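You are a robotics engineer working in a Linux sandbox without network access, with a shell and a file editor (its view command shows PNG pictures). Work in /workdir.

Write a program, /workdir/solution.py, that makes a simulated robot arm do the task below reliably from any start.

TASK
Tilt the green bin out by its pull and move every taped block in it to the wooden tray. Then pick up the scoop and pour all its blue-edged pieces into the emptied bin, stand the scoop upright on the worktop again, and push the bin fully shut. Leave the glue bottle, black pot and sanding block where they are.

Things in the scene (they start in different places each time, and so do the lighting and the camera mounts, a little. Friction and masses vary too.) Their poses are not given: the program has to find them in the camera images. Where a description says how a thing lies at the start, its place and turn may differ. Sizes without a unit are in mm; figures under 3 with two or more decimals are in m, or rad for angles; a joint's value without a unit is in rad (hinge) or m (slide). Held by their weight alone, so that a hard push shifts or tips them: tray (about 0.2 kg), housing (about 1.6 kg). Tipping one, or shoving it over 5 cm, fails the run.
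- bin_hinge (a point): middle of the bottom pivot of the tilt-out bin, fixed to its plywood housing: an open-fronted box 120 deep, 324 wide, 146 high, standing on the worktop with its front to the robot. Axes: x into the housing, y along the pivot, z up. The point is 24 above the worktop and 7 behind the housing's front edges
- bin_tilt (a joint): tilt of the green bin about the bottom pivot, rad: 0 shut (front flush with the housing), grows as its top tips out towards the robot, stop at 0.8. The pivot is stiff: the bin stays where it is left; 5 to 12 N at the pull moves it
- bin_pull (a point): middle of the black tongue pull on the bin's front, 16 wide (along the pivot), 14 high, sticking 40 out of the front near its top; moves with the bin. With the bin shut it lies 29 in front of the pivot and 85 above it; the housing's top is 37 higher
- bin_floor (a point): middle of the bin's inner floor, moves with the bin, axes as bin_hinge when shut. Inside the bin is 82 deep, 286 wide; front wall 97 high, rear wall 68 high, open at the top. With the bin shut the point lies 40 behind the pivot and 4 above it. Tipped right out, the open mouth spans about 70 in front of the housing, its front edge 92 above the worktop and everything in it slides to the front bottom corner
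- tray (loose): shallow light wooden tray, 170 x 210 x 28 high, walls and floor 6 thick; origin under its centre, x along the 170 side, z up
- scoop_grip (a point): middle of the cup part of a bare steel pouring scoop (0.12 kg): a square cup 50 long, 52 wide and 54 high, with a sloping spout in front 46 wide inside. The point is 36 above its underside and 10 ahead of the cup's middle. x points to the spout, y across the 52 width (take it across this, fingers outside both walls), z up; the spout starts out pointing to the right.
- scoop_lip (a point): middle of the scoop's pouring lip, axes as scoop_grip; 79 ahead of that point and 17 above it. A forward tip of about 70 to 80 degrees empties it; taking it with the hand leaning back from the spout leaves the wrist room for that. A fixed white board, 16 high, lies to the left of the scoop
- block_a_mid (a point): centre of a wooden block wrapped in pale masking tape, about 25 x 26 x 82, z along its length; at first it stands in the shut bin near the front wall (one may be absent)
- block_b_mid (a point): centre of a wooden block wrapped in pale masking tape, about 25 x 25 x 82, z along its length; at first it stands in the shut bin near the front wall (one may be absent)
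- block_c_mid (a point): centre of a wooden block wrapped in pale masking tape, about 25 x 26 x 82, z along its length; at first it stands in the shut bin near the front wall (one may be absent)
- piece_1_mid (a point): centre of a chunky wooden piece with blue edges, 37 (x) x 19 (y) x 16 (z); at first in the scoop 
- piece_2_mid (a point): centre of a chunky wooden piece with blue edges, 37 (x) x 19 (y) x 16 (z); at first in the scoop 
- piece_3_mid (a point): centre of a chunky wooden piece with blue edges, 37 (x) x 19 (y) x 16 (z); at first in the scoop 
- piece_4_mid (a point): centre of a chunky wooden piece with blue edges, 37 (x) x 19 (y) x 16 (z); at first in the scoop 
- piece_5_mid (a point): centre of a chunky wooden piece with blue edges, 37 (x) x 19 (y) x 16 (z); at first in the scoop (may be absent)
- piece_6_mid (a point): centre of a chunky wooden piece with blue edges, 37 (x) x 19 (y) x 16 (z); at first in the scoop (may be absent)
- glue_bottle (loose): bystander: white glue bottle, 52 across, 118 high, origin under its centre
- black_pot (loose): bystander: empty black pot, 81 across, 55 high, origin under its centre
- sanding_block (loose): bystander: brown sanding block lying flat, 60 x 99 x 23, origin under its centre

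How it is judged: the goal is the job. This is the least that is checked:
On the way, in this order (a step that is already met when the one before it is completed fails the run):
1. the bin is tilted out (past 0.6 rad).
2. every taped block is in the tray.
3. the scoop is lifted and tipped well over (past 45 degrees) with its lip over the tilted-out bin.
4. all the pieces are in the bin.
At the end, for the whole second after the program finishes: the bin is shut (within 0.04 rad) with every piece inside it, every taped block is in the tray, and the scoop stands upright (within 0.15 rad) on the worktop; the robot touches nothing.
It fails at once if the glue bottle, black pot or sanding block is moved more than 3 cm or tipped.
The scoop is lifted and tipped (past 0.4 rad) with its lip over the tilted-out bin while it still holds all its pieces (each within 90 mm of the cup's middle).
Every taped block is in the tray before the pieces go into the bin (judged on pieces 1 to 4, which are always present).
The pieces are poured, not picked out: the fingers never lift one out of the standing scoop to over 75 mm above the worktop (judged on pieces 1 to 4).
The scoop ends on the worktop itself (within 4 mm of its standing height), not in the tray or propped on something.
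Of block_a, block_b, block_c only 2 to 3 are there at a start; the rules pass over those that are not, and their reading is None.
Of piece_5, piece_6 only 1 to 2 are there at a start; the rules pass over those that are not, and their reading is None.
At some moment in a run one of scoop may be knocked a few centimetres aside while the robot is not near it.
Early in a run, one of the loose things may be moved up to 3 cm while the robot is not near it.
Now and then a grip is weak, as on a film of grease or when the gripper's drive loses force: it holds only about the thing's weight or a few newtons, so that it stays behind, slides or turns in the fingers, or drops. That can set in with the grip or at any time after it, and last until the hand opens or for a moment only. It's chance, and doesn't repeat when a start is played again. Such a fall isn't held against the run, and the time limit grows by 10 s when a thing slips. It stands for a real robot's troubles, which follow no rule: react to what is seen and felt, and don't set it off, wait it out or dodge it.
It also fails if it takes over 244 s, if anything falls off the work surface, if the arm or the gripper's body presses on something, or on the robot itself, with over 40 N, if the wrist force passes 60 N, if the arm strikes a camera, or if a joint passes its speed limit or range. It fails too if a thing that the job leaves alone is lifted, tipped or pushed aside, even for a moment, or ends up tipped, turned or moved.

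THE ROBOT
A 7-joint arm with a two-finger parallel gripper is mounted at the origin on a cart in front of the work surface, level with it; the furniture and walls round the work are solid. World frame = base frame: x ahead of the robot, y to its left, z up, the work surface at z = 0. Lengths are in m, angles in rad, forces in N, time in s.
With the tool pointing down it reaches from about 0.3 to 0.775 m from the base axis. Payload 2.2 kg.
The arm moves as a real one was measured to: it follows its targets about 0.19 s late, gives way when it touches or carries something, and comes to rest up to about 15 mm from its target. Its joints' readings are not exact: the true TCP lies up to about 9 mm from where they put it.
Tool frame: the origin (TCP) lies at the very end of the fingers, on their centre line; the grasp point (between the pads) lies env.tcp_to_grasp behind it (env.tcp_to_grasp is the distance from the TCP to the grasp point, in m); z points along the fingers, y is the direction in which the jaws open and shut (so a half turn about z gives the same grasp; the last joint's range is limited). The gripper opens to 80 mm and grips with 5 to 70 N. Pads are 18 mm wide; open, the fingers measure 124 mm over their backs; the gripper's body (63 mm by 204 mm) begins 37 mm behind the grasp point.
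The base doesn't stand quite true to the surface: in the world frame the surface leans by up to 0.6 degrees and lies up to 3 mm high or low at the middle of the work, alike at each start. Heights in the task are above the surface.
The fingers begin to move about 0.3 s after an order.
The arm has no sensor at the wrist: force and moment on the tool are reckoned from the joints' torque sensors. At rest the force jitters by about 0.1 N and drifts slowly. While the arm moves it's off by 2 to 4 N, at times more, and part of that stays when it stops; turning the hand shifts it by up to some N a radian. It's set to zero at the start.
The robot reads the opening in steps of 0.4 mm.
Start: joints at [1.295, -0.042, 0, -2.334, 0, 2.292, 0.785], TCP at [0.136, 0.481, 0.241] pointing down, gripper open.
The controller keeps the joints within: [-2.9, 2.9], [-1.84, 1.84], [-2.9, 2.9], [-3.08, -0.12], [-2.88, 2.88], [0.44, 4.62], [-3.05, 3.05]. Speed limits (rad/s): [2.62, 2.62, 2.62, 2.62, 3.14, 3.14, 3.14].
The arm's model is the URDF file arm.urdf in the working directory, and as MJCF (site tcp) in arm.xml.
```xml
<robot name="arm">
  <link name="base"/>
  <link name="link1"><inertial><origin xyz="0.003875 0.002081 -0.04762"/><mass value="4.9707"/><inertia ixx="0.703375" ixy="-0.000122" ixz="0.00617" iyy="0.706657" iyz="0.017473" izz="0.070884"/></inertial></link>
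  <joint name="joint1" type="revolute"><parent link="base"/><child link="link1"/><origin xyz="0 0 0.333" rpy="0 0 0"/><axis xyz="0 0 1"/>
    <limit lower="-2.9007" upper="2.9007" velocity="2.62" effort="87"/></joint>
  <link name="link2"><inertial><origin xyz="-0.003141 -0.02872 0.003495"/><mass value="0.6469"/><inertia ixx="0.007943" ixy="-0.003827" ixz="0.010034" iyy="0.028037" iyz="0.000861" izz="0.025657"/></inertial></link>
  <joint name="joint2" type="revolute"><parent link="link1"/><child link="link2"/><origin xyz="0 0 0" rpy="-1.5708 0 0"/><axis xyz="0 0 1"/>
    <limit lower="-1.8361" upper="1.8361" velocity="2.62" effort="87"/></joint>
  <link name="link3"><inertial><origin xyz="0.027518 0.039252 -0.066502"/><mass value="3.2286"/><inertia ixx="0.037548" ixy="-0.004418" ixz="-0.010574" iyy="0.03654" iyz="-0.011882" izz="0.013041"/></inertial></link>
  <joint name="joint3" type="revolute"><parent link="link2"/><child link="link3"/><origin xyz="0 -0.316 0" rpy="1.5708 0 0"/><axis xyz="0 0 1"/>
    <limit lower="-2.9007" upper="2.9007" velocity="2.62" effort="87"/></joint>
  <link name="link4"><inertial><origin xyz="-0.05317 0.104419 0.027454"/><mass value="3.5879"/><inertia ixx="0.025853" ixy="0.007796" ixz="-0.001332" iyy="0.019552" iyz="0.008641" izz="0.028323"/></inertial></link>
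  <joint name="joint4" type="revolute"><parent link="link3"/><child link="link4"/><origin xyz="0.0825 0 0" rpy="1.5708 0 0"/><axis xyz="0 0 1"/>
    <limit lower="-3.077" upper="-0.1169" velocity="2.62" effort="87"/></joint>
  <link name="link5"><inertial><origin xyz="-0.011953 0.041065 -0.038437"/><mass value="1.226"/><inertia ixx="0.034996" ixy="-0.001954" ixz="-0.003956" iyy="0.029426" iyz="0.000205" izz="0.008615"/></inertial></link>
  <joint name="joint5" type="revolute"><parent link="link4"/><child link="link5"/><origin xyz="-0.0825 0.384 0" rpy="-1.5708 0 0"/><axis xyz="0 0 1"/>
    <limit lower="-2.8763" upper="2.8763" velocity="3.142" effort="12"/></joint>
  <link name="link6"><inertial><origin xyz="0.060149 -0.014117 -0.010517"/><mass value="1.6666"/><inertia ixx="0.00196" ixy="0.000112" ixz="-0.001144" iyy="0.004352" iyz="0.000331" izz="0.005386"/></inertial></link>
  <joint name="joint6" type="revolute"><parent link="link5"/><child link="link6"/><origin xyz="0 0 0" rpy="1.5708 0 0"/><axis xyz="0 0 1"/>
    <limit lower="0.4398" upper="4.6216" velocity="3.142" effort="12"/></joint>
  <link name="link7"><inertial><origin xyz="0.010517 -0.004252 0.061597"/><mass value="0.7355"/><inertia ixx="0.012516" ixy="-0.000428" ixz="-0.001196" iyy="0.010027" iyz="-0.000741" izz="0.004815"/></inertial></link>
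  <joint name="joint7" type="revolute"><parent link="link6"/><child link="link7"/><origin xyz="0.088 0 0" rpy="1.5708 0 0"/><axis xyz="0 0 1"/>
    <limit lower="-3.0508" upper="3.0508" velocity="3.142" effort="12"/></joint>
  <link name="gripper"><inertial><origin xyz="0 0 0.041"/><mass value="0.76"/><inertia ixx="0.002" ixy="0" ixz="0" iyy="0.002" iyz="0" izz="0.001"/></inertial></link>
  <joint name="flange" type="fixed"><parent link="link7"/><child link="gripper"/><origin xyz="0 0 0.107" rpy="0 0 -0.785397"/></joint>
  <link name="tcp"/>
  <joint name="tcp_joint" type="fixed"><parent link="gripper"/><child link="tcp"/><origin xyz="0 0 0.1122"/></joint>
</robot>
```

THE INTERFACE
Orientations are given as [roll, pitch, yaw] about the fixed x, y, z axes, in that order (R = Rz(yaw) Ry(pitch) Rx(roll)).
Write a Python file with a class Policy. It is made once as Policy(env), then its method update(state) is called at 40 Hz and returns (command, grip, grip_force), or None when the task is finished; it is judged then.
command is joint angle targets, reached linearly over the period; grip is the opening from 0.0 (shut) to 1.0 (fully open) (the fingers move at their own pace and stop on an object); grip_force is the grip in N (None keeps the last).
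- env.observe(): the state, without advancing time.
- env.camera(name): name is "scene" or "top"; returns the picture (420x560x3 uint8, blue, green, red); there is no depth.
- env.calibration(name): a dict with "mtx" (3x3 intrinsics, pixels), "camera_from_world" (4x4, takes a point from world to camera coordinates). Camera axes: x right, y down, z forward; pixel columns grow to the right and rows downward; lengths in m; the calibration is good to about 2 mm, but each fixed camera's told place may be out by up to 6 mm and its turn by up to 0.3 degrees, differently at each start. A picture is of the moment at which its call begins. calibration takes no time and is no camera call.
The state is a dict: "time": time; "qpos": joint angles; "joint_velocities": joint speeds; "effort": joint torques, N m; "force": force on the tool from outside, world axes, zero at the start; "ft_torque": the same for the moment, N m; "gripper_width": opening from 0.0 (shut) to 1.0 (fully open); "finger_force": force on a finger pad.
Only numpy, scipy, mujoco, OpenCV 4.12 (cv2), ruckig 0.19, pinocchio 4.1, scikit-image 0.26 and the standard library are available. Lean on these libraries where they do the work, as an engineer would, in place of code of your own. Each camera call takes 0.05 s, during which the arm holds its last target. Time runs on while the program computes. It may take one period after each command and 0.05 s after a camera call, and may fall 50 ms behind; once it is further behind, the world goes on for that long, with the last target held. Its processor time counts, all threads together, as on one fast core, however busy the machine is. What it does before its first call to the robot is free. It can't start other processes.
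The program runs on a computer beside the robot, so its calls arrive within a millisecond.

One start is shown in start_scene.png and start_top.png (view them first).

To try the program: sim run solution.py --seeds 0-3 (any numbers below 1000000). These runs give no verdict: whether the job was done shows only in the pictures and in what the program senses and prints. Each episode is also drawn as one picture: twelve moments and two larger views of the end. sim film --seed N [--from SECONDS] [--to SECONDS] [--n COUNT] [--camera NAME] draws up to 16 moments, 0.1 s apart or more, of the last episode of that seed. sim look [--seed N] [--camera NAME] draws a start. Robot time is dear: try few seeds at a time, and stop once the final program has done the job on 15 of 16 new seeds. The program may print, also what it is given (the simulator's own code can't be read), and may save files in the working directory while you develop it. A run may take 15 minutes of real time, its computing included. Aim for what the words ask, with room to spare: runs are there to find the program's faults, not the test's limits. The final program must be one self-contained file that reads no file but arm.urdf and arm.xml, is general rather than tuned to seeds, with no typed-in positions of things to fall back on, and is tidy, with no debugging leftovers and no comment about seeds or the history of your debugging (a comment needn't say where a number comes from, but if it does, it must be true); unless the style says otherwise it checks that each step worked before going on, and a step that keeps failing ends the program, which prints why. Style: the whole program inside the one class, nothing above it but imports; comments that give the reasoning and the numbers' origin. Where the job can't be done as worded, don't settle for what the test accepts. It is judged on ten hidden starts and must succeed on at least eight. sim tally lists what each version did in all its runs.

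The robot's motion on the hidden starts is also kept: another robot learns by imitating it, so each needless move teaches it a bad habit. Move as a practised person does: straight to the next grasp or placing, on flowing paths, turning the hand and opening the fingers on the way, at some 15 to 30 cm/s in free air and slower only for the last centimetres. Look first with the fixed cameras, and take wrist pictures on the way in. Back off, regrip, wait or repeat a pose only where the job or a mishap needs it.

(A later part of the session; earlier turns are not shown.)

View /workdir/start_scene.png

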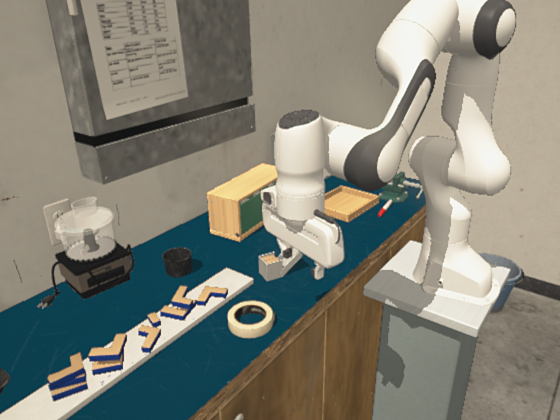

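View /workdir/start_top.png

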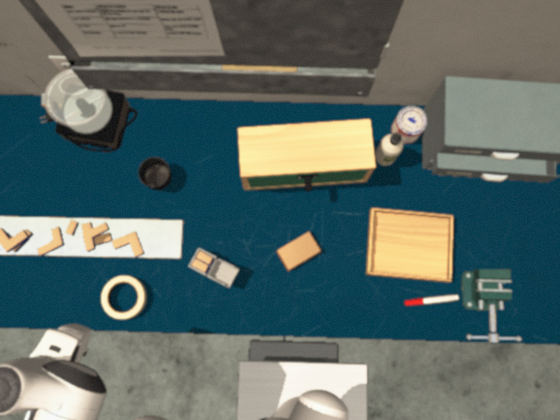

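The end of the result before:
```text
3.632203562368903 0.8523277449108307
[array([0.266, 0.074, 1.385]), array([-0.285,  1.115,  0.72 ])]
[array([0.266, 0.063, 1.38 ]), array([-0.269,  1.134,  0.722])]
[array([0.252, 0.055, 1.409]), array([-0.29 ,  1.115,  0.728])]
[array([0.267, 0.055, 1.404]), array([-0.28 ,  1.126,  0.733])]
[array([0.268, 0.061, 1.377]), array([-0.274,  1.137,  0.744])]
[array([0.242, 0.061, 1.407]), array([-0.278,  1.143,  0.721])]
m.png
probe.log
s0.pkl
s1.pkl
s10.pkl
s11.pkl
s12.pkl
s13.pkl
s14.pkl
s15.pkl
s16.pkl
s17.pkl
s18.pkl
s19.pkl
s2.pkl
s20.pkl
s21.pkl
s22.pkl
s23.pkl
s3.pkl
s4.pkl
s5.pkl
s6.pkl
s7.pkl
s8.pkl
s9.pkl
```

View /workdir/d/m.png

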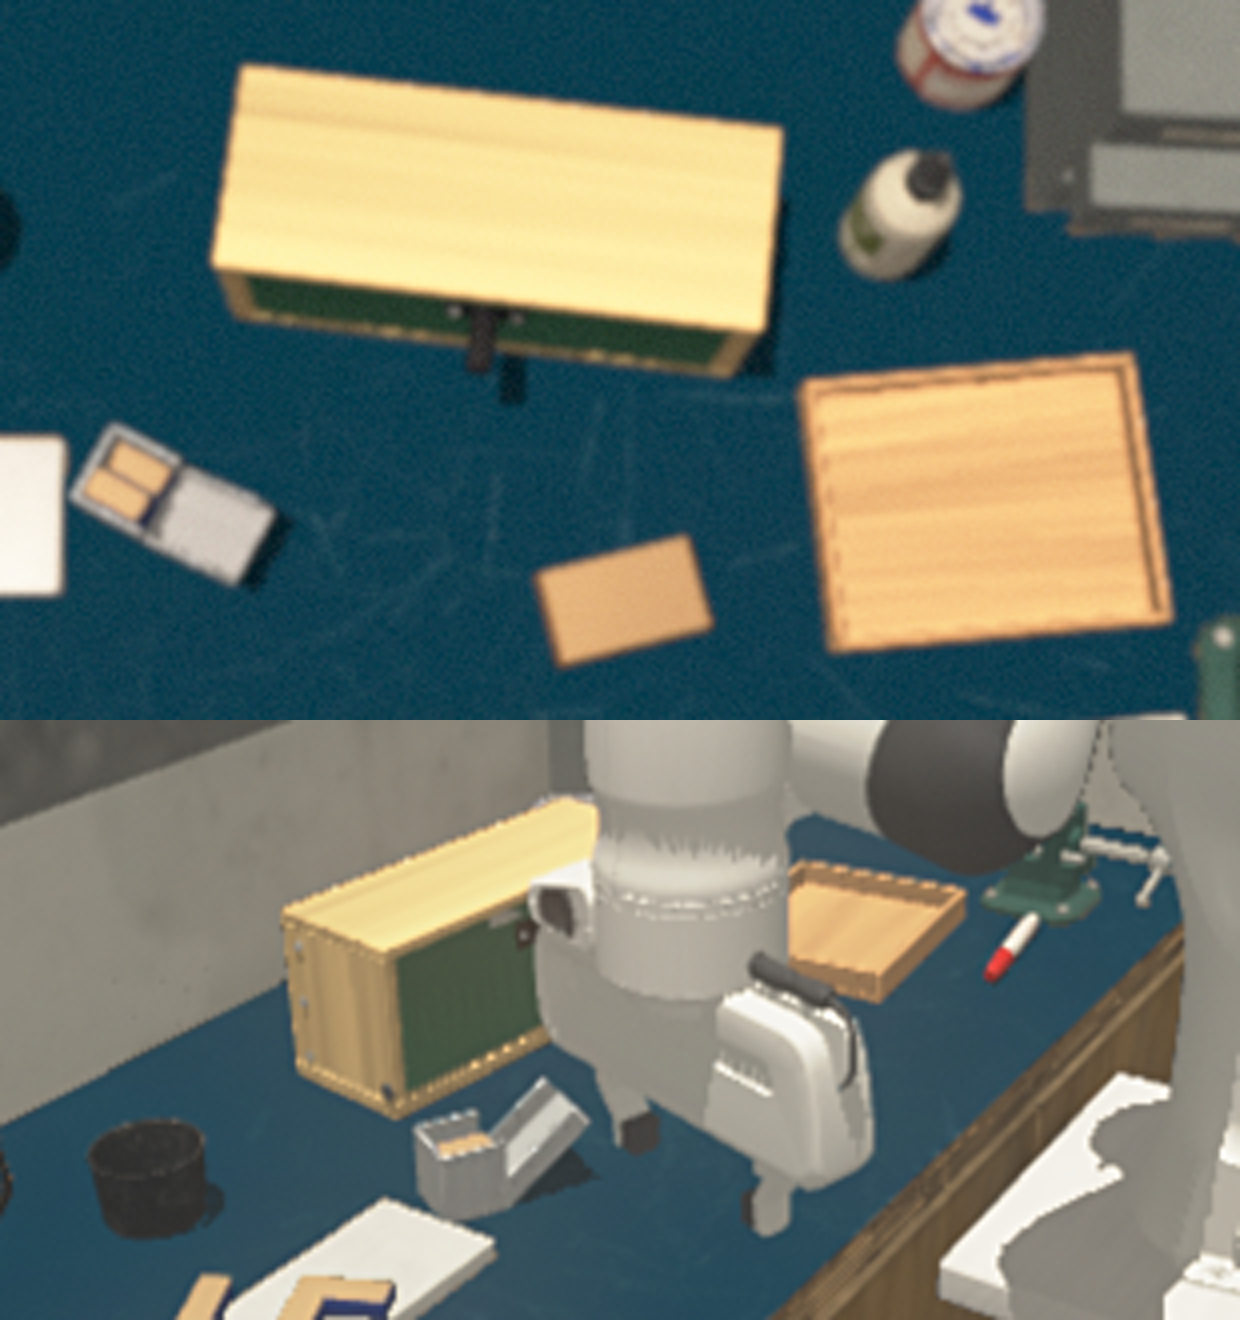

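```bash
cd /workdir; for s in $(seq 24 71); do sim look --seed $s --camera top >/dev/null; done; python3 -c "
import cv2,numpy as np,pickle
ims=[pickle.load(open(f'd/s{i}.pkl','rb'))['top'][0] for i in range(12,24)]+[cv2.imread(f'pics/look_{i}.png') for i in range(19,67)]
ims=[cv2.resize(i[90:330,130:490],None,fx=.75,fy=.75,interpolation=cv2.INTER_AREA) for i in ims]
for k,i in enumerate(ims): cv2.putText(i,str(k+12),(2,175),0,.5,(255,255,255))
cv2.imwrite('d/m.png',np.vstack([np.hstack(ims[i*6:i*6+6]) for i in range(10)]))
d=pickle.load(open('d/s3.pkl','rb'))
cv2.imwrite('d/m2.png',np.vstack([cv2.resize(d[c][0],None,fx=2,fy=2) for c in ('top','scene')]))
"
```

View /workdir/d/m.png

View /workdir/d/m2.png

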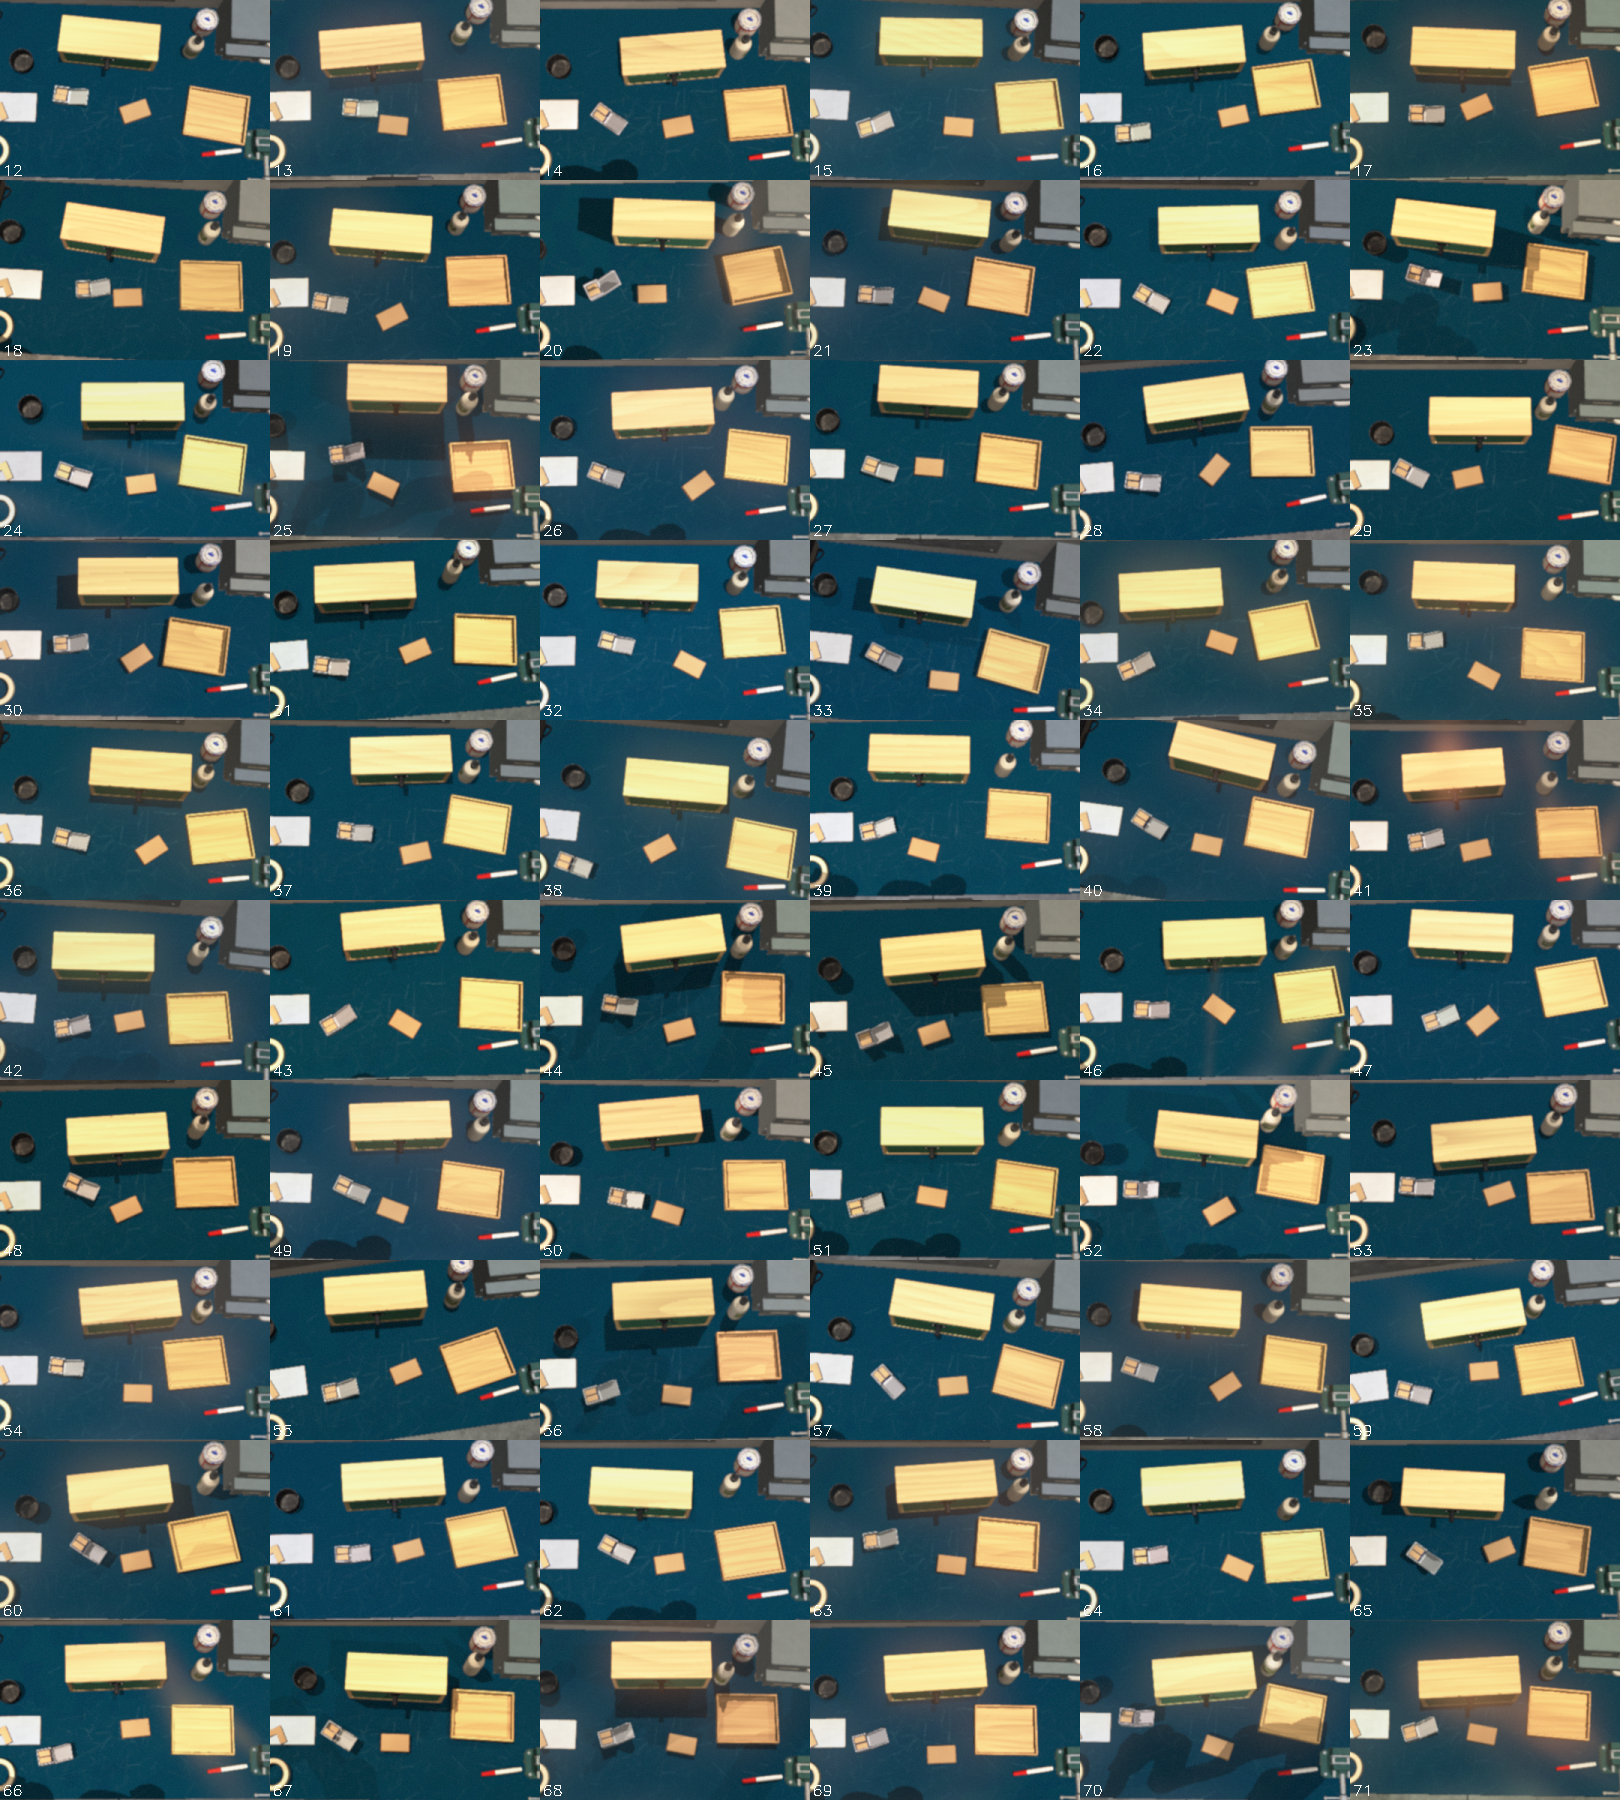

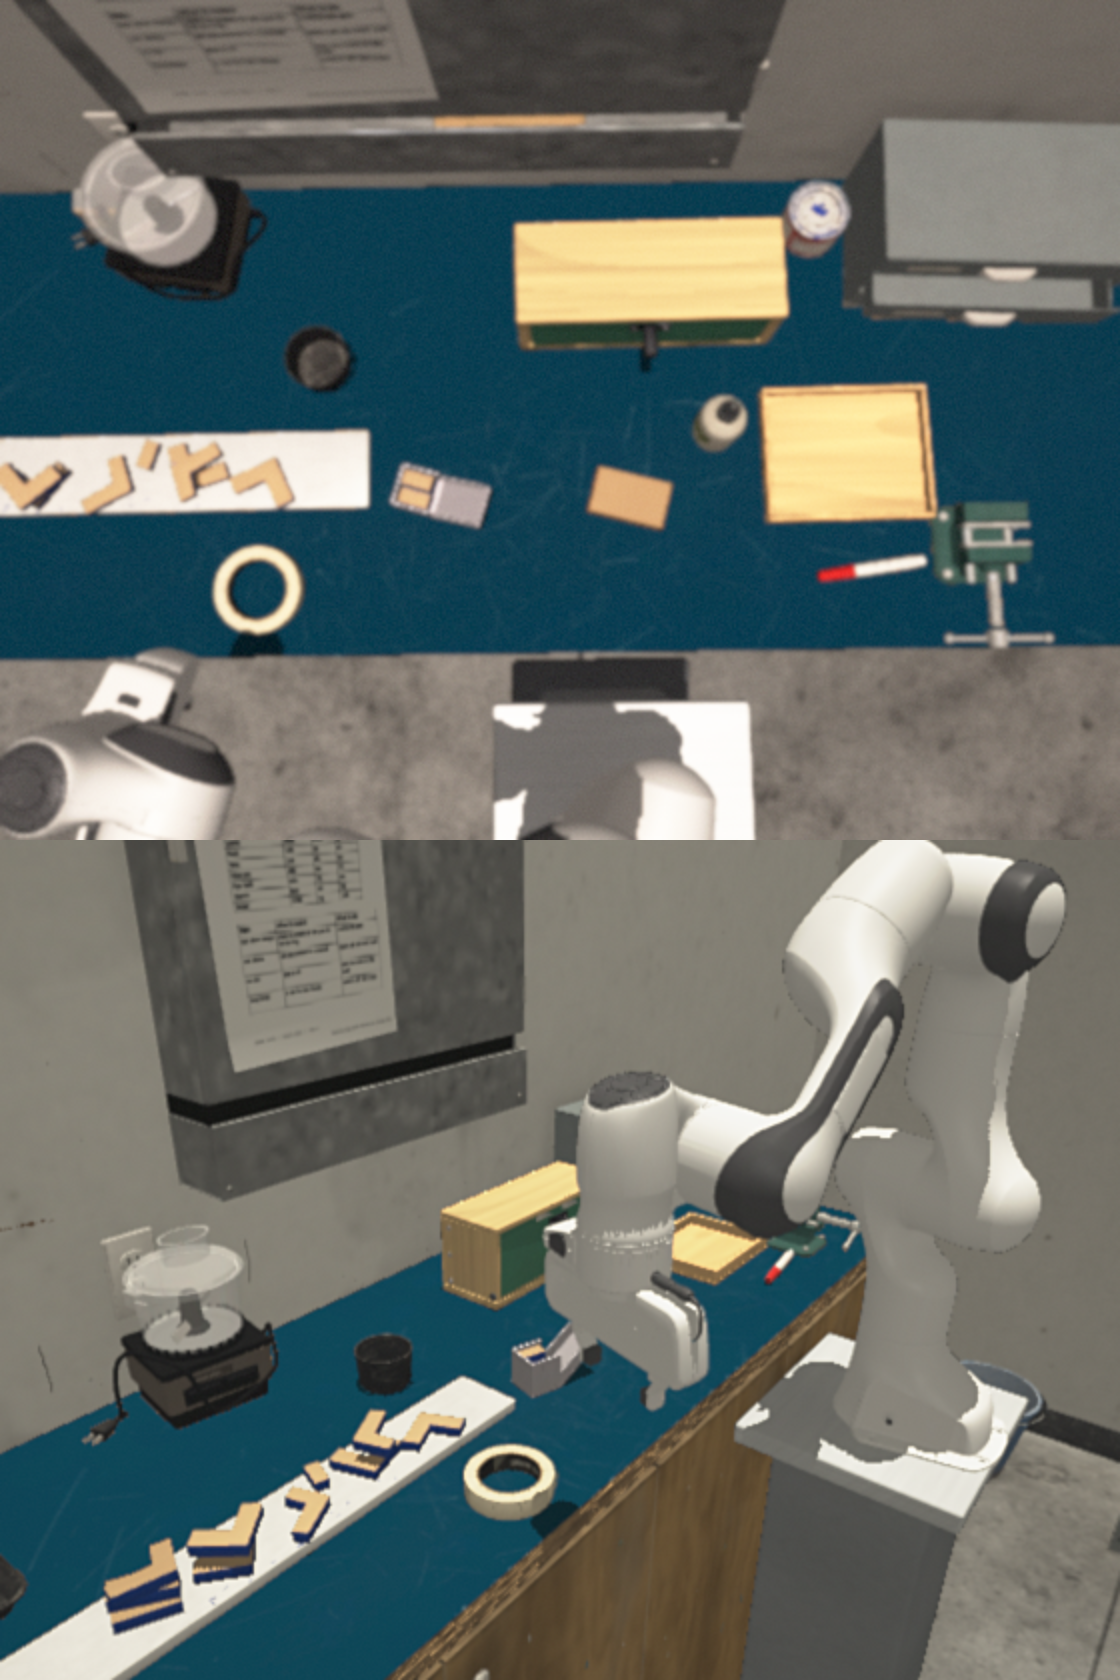

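```bash
cd /workdir; cat > dev/u.py <<'E'
import pickle,cv2,numpy as np
def P(c): return c['mtx']@np.asarray(c['camera_from_world'])[:3]
def tri(d,ut,us):
    X=cv2.triangulatePoints(P(d['ctop']),P(d['cscene']),np.array(ut,float),np.array(us,float)); return (X[:3,0]/X[3,0]).round(4)
def back(c,uv,z):
    T=np.linalg.inv(c['camera_from_world']); r=T[:3,:3]@np.linalg.solve(c['mtx'],[*uv,1]); return (T[:3,3]+r*(z-T[2,3])/r[2]).round(4)
def proj(c,X):
    X=np.atleast_2d(X); u=np.c_[X,np.ones(len(X))]@P(c).T; return u[:,:2]/u[:,2:]
E
python3 - <<'E'
import sys; sys.path.insert(0,'dev')
from u import *
d=pickle.load(open('d/s3.pkl','rb'))
print('cab',tri(d,(84,87.5),(114,179)),tri(d,(366,83),(262,131)), tri(d,(69,66),(105,131)))
c=d['ctop']
print('housing',back(c,(258,161),.146),back(c,(394,157),.146),back(c,(257,111),.146))
print('bottle',back(c,(364,204),.118),'tray',back(c,(423,226),.028),'scoop',back(c,(212,244),.05),'wall',back(c,(280,92),0),'vise',back(c,(490,265),.07),'board',back(c,(185,215),.016),back(c,(185,253),.016))
ims=[]
for s in (0,1,2,3,6,10,14,20):
  d=pickle.load(open(f'd/s{s}.pkl','rb'))
  ims.append(cv2.resize(d['scene'][0][225:295,220:300],None,fx=5,fy=5,interpolation=cv2.INTER_CUBIC))
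cv2.imwrite('d/m.png',np.vstack([np.hstack(ims[:4]),np.hstack(ims[4:])]))
E
```

View /workdir/d/m.png

```text
cab [0.7417 0.4912 0.2802] [ 0.7468 -0.127   0.2742] [0.7436 0.4837 0.4001]
housing [0.6043 0.1152 0.146 ] [ 0.609  -0.2095  0.146 ] [0.7297 0.1169 0.146 ]
bottle [ 0.5012 -0.1378  0.118 ] tray [ 0.4583 -0.2992  0.028 ] scoop [0.4172 0.2366 0.05  ] wall [0.8366 0.061  0.    ] vise [ 0.3542 -0.4457  0.07  ] board [0.4975 0.312  0.016 ] [0.3987 0.3103 0.016 ]
```

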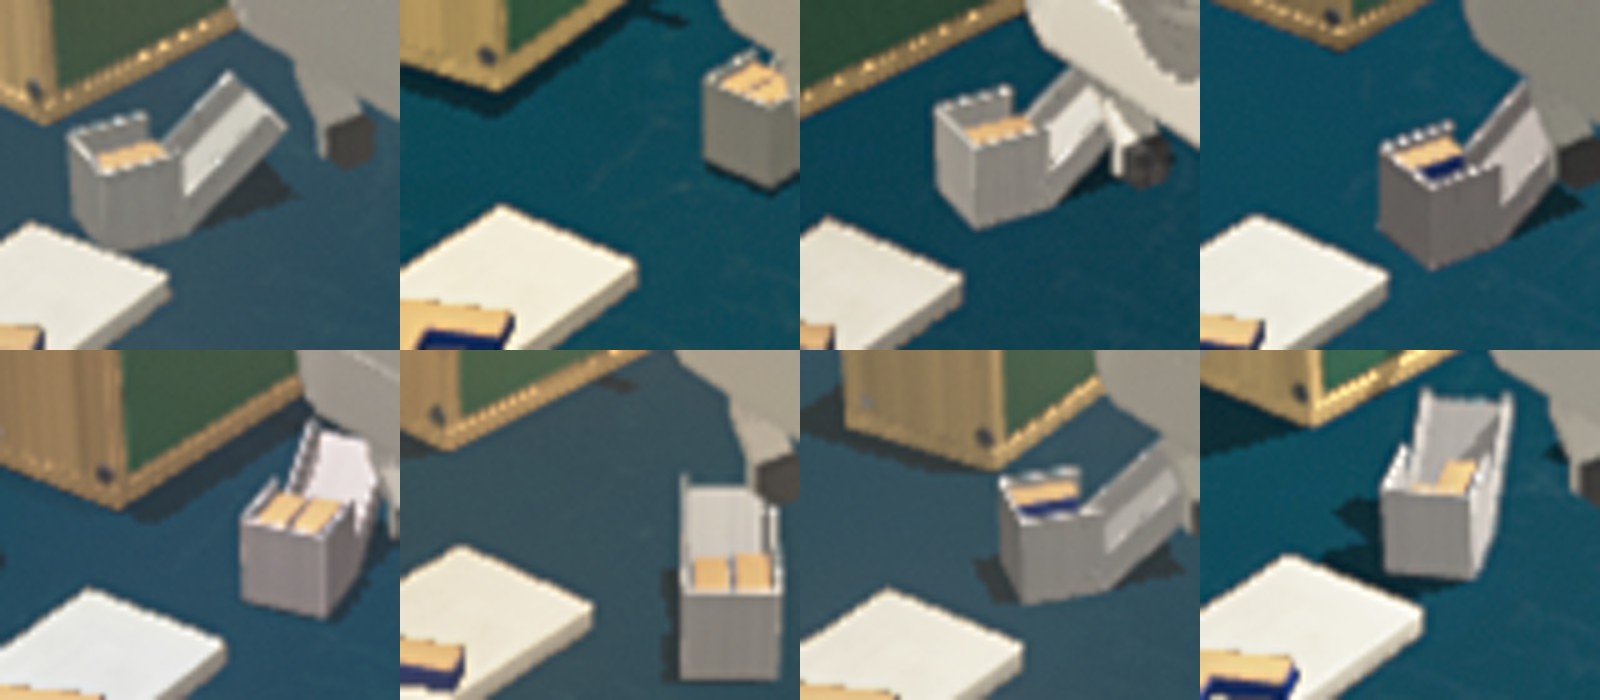

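```bash
cd /workdir; cat > dev/vis.py <<'E'
import sys,time; sys.path.insert(0,'dev')
from u import *
from scipy.ndimage import map_coordinates
def rz(a): c,s=np.cos(a),np.sin(a); return np.array([[c,-s,0],[s,c,0],[0,0,1]])
def box(x,y,z): return np.array([[a,b,c] for a in x for b in y for c in z],float)
def pr(Pm,X):
    u=X@Pm[:,:3].T+Pm[:,3]; return u[...,:2]/u[...,2:]
def search(Pm,feats,z,centre,half,yaws,terms,step=.004):
    n=int(half/step)*2+1; best=(-9,)
    for yaw in yaws:
        R=rz(yaw); o=np.array([*centre,z])-(R[:,0]+R[:,1])*step*(n//2)
        H=Pm@np.array([[*R[:,0]*step,0],[*R[:,1]*step,0],[*o,1]]).T
        ims=[cv2.warpPerspective(f,H,(n,n),flags=cv2.INTER_LINEAR|cv2.WARP_INVERSE_MAP) for f in feats]
        sc=0
        for k,w,(x0,x1),(y0,y1) in terms:
            a=cv2.blur(ims[k],(round((x1-x0)/step)|1,round((y1-y0)/step)|1),borderType=cv2.BORDER_CONSTANT)
            sc=sc+w*np.roll(a,(-round((y0+y1)/2/step),-round((x0+x1)/2/step)),(0,1))
        j,i=np.unravel_index(np.argmax(sc),sc.shape)
        if sc[j,i]>best[0]: best=(sc[j,i],np.array([*(o+R@[i*step,j*step,0])[:2],yaw]))
    return best
def rect(k,x,y,m=.012):
    X=(x[0]-m,x[1]+m);Y=(y[0]-m,y[1]+m)
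    return [(k,1,x,y),(k,-.25,(X[0],x[0]),y),(k,-.25,(x[1],X[1]),y),(k,-.25,x,(Y[0],y[0])),(k,-.25,x,(y[1],Y[1]))]
def refine(Pm,f,V,pose,thr=8):
    pose=pose.copy()
    for reach in (5,3,2,2):
        W=V@rz(pose[2]).T; uv=pr(Pm,W+[*pose[:2],0])
        h=cv2.convexHull(uv.astype(np.float32),returnPoints=False)[:,0]
        X=[];N=[]
        for a,b in zip(h,np.roll(h,-1)):
            e=uv[b]-uv[a];L=np.hypot(*e)
            if L<6: continue
            t=np.linspace(2/L,1-2/L,int(L/1.5))[:,None]
            X.append(W[a]+t*(W[b]-W[a]));N.append(np.tile([e[1]/L,-e[0]/L],(len(t),1)))
        X=np.vstack(X);N=np.vstack(N);c=np.array([*pose[:2],0]);u=pr(Pm,X+c)
        s=np.arange(-reach-1,reach+1.01,.5); g=u[:,None]+s[None,:,None]*N[:,None]
        p=map_coordinates(f,[g[...,1],g[...,0]],order=1); d=p[:,:-4]-p[:,4:]; s=s[2:-2]
        w=np.clip(d-.6*d.max(1,keepdims=True),0,None); r=(w*s).sum(1)/(w.sum(1)+1e-9); ok=d.max(1)>thr
        J=np.stack([((pr(Pm,X+c+1e-4*D)-u)*N).sum(1)/1e-4 for D in (np.array([1,0,0]),np.array([0,1,0]),np.cross([0,0,1],X))],1)
        dx=np.zeros(3)
        for _ in range(6):
            w=ok/(1+((r-J@dx)/.6)**2); dx=np.linalg.lstsq(J*w[:,None]**.5,r*w**.5,rcond=None)[0]
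        pose+=dx
    e=r-J@dx
    return pose,np.mean(ok&(abs(e)<1)),np.median(e[ok])
HOUS=box((-.007,.113),(-.162,.162),(0,.146)); TRAY=box((-.085,.085),(-.105,.105),(0,.028))
SC=np.vstack([box((-.035,.015),(-.026,.026),(0,.054)),box([.079],(-.026,.026),[.053]),box([.068],(-.026,.026),[.067])])
if __name__=='__main__':
  out=[]
  for sd in range(24):
    d=pickle.load(open(f'd/s{sd}.pkl','rb')); t0=time.time()
    im=d['top'][0].astype(np.float32); B,G,R=cv2.split(im); Pm=P(d['ctop'])
    wood=np.clip((R-B-10)/30,0,1); solid=np.clip((R-.5*B)/50,0,1)
    s1,h=search(Pm,[wood],.146,(.55,0),.42,np.arange(-.4,.41,.08),rect(0,(-.007,.113),(-.162,.162)),.006)
    h,q1,m1=refine(Pm,R,HOUS,h)
    s2,t=search(Pm,[wood],.028,(.5,-.2),.3,np.arange(-.8,.81,.1),rect(0,(-.085,.085),(-.105,.105)),.006)
    t,q2,m2=refine(Pm,R,TRAY,t)
    s3,s=search(Pm,[solid,wood],.05,(.45,.2),.25,-1.57+np.arange(-1.2,1.21,.12),rect(0,(-.035,.079),(-.026,.026))+[(1,.6,(-.03,.006),(-.018,.018)),(1,-.6,(.025,.075),(-.02,.02))])
    s,q3,m3=refine(Pm,R,SC,s)
    t1=time.time()-t0
    i2=d['scene'][0].astype(np.float32)
    h2,q4,m4=refine(P(d['cscene']),i2[...,2]-i2[...,0],HOUS,h,25)
    np.set_printoptions(precision=3,suppress=True,linewidth=200)
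    print(sd,h,t,s,np.array([s1,s2,s3]),np.array([q1,q2,q3]),np.array([m1,m2,m3]).round(1),((h2-h)*1000).round(),round(q4,2),round(t1,2))
    v=cv2.resize(d['top'][0],None,fx=4,fy=4,interpolation=cv2.INTER_CUBIC)
    uv=pr(Pm,SC@rz(s[2]).T+[*s[:2],0])*4+1.5
    cv2.polylines(v,[cv2.convexHull(uv.astype(np.int32))],True,(0,0,255))
    c=uv.mean(0).astype(int); out.append(v[c[1]-110:c[1]+110,c[0]-130:c[0]+130])
  cv2.imwrite('d/m.png',np.vstack([np.hstack(out[i*6:i*6+6]) for i in range(4)]))
E
python3 dev/vis.py
```

View /workdir/d/m.png

```text
0 [ 0.572  0.05  -0.121] [ 0.638 -0.032 -0.115] [ 0.465  0.262 -2.061] [0.612 0.72  1.015] [0.588 0.632 0.709] [ 0.6 -0.7  0.3] [-14.  -1. -16.] 0.67 0.06
1 [0.628 0.046 0.103] [ 0.721 -0.031 -0.184] [ 0.379 -0.034 -1.217] [0.62  0.62  1.103] [0.669 0.197 0.5  ] [ 0.5 -0.5  0.6] [ 1. -2.  3.] 0.83 0.06
2 [ 0.607  0.088 -0.086] [ 0.675  0.013 -0.076] [ 0.415 -0.032 -2.283] [0.6   0.697 1.058] [0.502 0.72  0.768] [ 1.  -0.1  0.4] [-16.  13. -32.] 0.72 0.06
3 [ 0.618 -0.046  0.008] [ 0.724  0.019 -0.003] [ 0.415  0.236 -1.872] [0.586 0.589 1.096] [0.617 0.495 0.835] [ 0.5 -0.1  0.4] [ 9. -3. 15.] 0.65 0.06
4 [ 0.626  0.    -0.109] [ 0.447 -0.271 -0.136] [ 0.447  0.227 -1.702] [0.697 0.621 1.106] [0.717 1.    0.795] [ 0.3 -0.1  0.1] [10. -4. 17.] 0.75 0.05
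5 [ 0.625 -0.014 -0.111] [ 0.44  -0.24   0.019] [ 0.758  0.118 -1.552] [0.66  0.604 0.962] [0.802 1.    0.422] [ 0.4  0.1 -0.1] [13. -3. 15.] 0.71 0.05
6 [ 0.562  0.06  -0.029] [ 0.635 -0.013 -0.027] [ 0.417  0.219 -1.376] [0.632 0.727 1.162] [0.766 0.435 0.838] [ 0.5 -0.3 -0.1] [11. -4.  2.] 0.74 0.05
7 [ 0.606  0.067 -0.067] [ 0.697 -0.013 -0.068] [ 0.442  0.196 -2.05 ] [0.629 0.773 1.108] [0.576 0.337 0.831] [ 0.6 -0.   0.3] [-13.   1. -10.] 0.73 0.05
8 [0.578 0.118 0.075] [0.662 0.047 0.188] [ 0.405 -0.022 -0.215] [0.617 0.698 0.995] [0.569 0.362 0.506] [ 0.9 -0.4  0. ] [ 16. -10.  -8.] 0.81 0.05
9 [ 0.619 -0.026  0.062] [0.692 0.04  0.064] [ 0.395  0.248 -1.922] [0.672 0.608 1.13 ] [0.639 0.761 0.797] [0.6 0.1 0.4] [-11.   1.   2.] 0.7 0.05
10 [ 0.603  0.064 -0.035] [ 0.682 -0.01  -0.168] [ 0.336  0.286 -0.935] [0.578 0.698 1.079] [0.68  0.328 0.829] [ 0.5 -0.3  0. ] [ 1. -5. -5.] 0.77 0.05
11 [ 0.533  0.033 -0.115] [ 0.634 -0.012 -0.113] [ 0.413  0.192 -1.552] [0.637 0.595 1.132] [0.656 0.342 0.857] [ 0.5 -0.   0.1] [ 4. -0.  2.] 0.6 0.05
12 [ 0.612  0.078 -0.081] [ 0.719  0.    -0.067] [ 0.494  0.223 -1.701] [0.674 0.736 1.151] [0.688 0.505 0.797] [ 0.6 -0.  -0.1] [  6. -13.   7.] 0.83 0.05
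13 [0.571 0.101 0.063] [0.65  0.036 0.064] [ 0.44   0.17  -1.685] [0.586 0.694 1.069] [0.659 0.437 0.889] [ 0.6 -0.3  0.2] [ -2. -10.  20.] 0.71 0.06
14 [0.571 0.004 0.088] [0.683 0.008 0.09 ] [ 0.438  0.23  -2.207] [0.624 0.567 1.061] [0.625 0.372 0.812] [ 0.6 -0.   0.6] [ 5. -4. -9.] 0.65 0.05
15 [0.612 0.053 0.036] [ 0.69  -0.018  0.038] [ 0.395 -0.035 -1.809] [0.629 0.724 0.962] [0.926 0.713 0.517] [ 0.5 -0.2  0. ] [-12.  -3. -14.] 0.73 0.05
16 [0.567 0.058 0.079] [ 0.647 -0.013  0.076] [ 0.356  0.287 -1.509] [0.641 0.725 1.026] [0.632 0.64  0.863] [ 0.7 -0.4  0.2] [-2. 12. -8.] 0.68 0.05
17 [ 0.557  0.069 -0.064] [ 0.62  -0.007 -0.064] [ 0.421  0.042 -2.756] [0.579 0.759 0.872] [0.695 0.466 0.357] [ 0.3 -0.2  0. ] [14. -2. 10.] 0.71 0.05
18 [ 0.579  0.091 -0.097] [0.658 0.009 0.136] [ 0.444  0.163 -1.47 ] [0.636 0.663 1.043] [0.729 0.215 0.889] [ 0.6 -0.5  0.1] [ -7.  -6. -19.] 0.75 0.05
19 [ 0.577  0.073 -0.103] [ 0.678 -0.005 -0.105] [ 0.413  0.264 -1.778] [0.623 0.729 0.999] [0.745 0.489 0.846] [0.4 0.  0.2] [-5. -4.  3.] 0.7 0.05
20 [ 0.605  0.009 -0.07 ] [ 0.695 -0.011  0.173] [ 0.448  0.23  -1.137] [0.598 0.575 1.071] [0.545 0.173 0.716] [ 0.9 -0.2  0.2] [  7. -10.  29.] 0.7 0.05
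21 [ 0.654  0.01  -0.102] [ 0.737 -0.084 -0.391] [ 0.447  0.233 -1.652] [0.583 0.629 1.224] [0.725 0.181 0.835] [ 0.6 -0.2 -0. ] [  3. -14.  13.] 0.72 0.05
22 [0.607 0.013 0.022] [0.7   0.007 0.283] [ 0.427 -0.023 -1.986] [0.641 0.592 1.057] [0.667 0.179 0.817] [ 0.8 -0.   0.5] [-16.   8.   1.] 0.67 0.05
23 [ 0.585  0.111 -0.097] [0.671 0.026 0.18 ] [ 0.431 -0.033 -1.493] [0.602 0.608 0.998] [0.518 0.2   0.759] [ 0.5 -0.5  0.4] [-1.  1. -7.] 0.68 0.05
```

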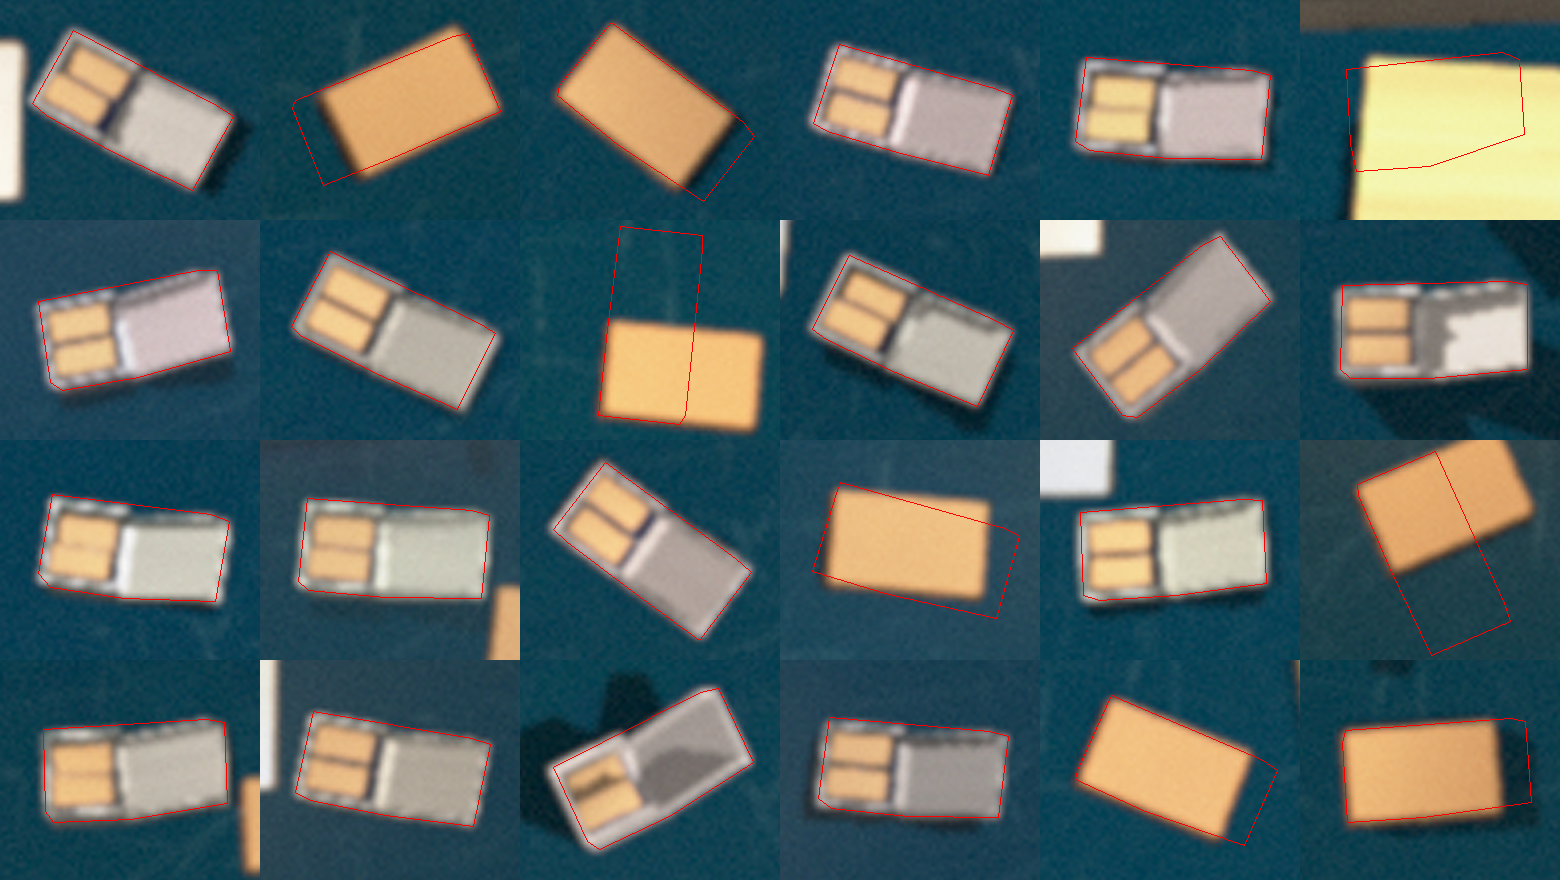

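```bash
cd /workdir; cat > dev/exp1.py <<'E'
import sys; sys.path.insert(0,'/workdir/dev')
import numpy as np, cv2, pickle, pinocchio as pin, hashlib
from vis import *
def ry(a): return pin.exp3(np.array([0,a,0.]))
def hand(yaw,lean): return rz(yaw)@ry(-lean)@np.diag([1.,-1,-1])
class Policy:
    def __init__(s, env):
        s.env=env; s.m=pin.buildModelFromUrdf('arm.urdf'); s.d=s.m.createData(); s.f=s.m.getFrameId('tcp')
        s.job=s.run(); s.log=[]; s.pics=[]; s.grip=1.; s.gf=40; s.off=np.zeros(7); s.ki=0; s.hist=[]; s.tag=''
    def fk(s,q):
        pin.framesForwardKinematics(s.m,s.d,q); M=s.d.oMf[s.f]; return M.translation-.0088*M.rotation[:,2],M.rotation.copy()
    def ik(s,p,R,q):
        q=q.copy()
        for i in range(3):
            a,B=s.fk(q); e=np.r_[p-a,pin.log3(R@B.T)]
            J=pin.computeFrameJacobian(s.m,s.d,q,s.f,pin.LOCAL_WORLD_ALIGNED)
            Ji=J.T@np.linalg.inv(J@J.T+1e-5*np.eye(6)); n=np.zeros(7); n[2]=-.02*q[2]
            q+=Ji@e+n-Ji@J@n
        return q
    def tick(s):
        s.q=s.ik(s.p,s.R,s.q); s.hist.append(s.q)
        if s.ki: s.off+=s.ki*.025*(s.hist[max(-9,-len(s.hist))]-s.s['qpos'])
        s.log.append(dict(s.s,cmd=s.q+s.off,qd=s.q,p=s.p,pm=s.fk(s.s['qpos'])[0],g=s.grip,tag=s.tag))
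        return s.q+s.off,s.grip,s.gf
    def move(s,p,R,T):
        p0,R0=s.p,s.R; w=pin.log3(R@R0.T); n=int(T*40)
        for i in range(1,n+1):
            t=i/n; u=t**3*(10-15*t+6*t*t); s.p=p0+u*(p-p0); s.R=pin.exp3(u*w)@R0; yield s.tick()
    def wait(s,T):
        for i in range(int(T*40)): yield s.tick()
    def snap(s,tag):
        s.pics.append(dict(tag=tag,s=s.env.observe(),top=s.env.camera('top'),scene=s.env.camera('scene'),pose=s.fk(s.s['qpos'])))
        print(tag,((s.fk(s.s['qpos'])[0]-s.p)*1000).round(1),s.s['force'].round(1),round(s.s['gripper_width']*80,1),s.s['finger_force'])
    def run(s):
        s.q=s.s['qpos'].copy(); s.p,s.R=s.fk(s.q); s.snap('start')
        s.ct=s.env.calibration('top'); Pm=P(s.ct)
        B,G,R=cv2.split(s.pics[0]['top'].astype(np.float32)); wood=np.clip((R-B-10)/30,0,1)
        _,h=search(Pm,[wood],.146,(.55,0),.42,np.arange(-.4,.41,.08),rect(0,(-.007,.113),(-.162,.162)),.006)
        h=refine(Pm,R,HOUS,h)[0]; s.h=h
        W=lambda v,t=0: np.array([*h[:2],.024])+rz(h[2])@ry(-t)@np.array(v)
        Rh=hand(h[2],.4); g=W([-.034,0,.085]); s.grip=.7
        yield from s.move(g-.07*Rh[:,2],Rh,2.8); yield from s.wait(.8); s.snap('pre')
        s.ki=2; yield from s.wait(1); s.snap('pre2')
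        yield from s.move(g,Rh,1); yield from s.wait(.8); s.snap('at')
        s.ki=0; s.grip=0; s.tag='close'; yield from s.wait(1.2); s.snap('closed'); s.tag='pull'
        for i in range(1,101):
            t=i/100; u=t*t*(3-2*t); s.p=W([-.034,0,.085],.82*u); s.R=hand(h[2],.4+.4*u); yield s.tick()
        yield from s.wait(.6); s.snap('open'); s.tag='rel'
        s.grip=.6; yield from s.wait(.9); s.snap('rel'); s.ki=2
        yield from s.move(s.p-.05*s.R[:,2],s.R,.7)
        yield from s.move(np.array([.42,-.25,.15]),hand(0,.6),2); yield from s.wait(.6); s.snap('away')
    def update(s, st):
        s.s=st
        try: return next(s.job)
        except StopIteration:
            n=hashlib.md5(np.asarray(s.ct['camera_from_world']).tobytes()).hexdigest()[:6]; print(n)
            pickle.dump(dict(log=s.log,pics=s.pics,h=s.h,ctop=s.ct,cscene=s.env.calibration('scene')),open(f'/workdir/d/e_{n}.pkl','wb'))
E
sim run dev/exp1.py --seeds 0-1; python3 -c "import matplotlib"
```

```text
seed 0: ran (17.0 s)
  peaks (forces smoothed over 0.04 s; joint_speed as a share of its limit): {'wrist_N': 18.32, 'joint_speed': 0.66}
  printed:
    start [0. 0. 0.] [0. 0. 0.] 79.9 0.0
    pre [-2.4 -1.5  2.7] [ 2.2 -4.1  1.1] 56.2 0.0
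    pre2 [-0.  -0.1 -0.2] [ 1.2 -4.9  1.7] 56.2 0.0
    at [ 3.8  1.5 -6.1] [ 3.1 -2.8  0.4] 56.2 0.0
    closed [ 2.4  0.2 -3.4] [ 8.4 -3.4 -4.3] 15.3 39.94431171566248
    open [-1.2 -1.2 -1.7] [ 0.9 -1.3  1.6] 0.4 0.0
    rel [-1.3 -1.4 -2. ] [ 2.6 -0.9  1.7] 47.8 0.0
    away [-2.6 44.1 -9.4] [ 1.5 -3.2  0.7] 48.1 0.0
    e7cc64
seed 1: ran (17.0 s)
  peaks (forces smoothed over 0.04 s; joint_speed as a share of its limit): {'wrist_N': 11.23, 'joint_speed': 0.48}
  printed:
    start [0. 0. 0.] [0. 0. 0.] 79.9 0.0
    pre [-3.   0.1  2.5] [-4.6  2.  -1.4] 56.2 0.0
    pre2 [-0.5  0.  -0.1] [-5.1  1.2 -0.2] 56.2 0.0
    at [ 5.   0.4 -5.2] [-6.3  1.4 -1.2] 56.2 0.0
    closed [ 6. -4. -3.] [-3.8  0.3 -2.1] 15.3 39.99226927757263
    open [14.1  2.4 27.4] [-1.8  2.4  9.7] 15.3 40.02626410452649
    rel [ 1.6 -3.9  3.7] [-3.1  0.2 -1.1] 48.1 0.0
    away [ 0.9 -0.4 -2. ] [-5.3 -0.2 -1.4] 48.1 0.0
    fe096e
seed 0 drawn, picture: /workdir/pics/film_28_0.png
seed 1 drawn, picture: /workdir/pics/film_28_1.png
2 run
Traceback (most recent call last):
  File "<string>", line 1, in <module>
    import matplotlib
ModuleNotFoundError: No module named 'matplotlib'
```

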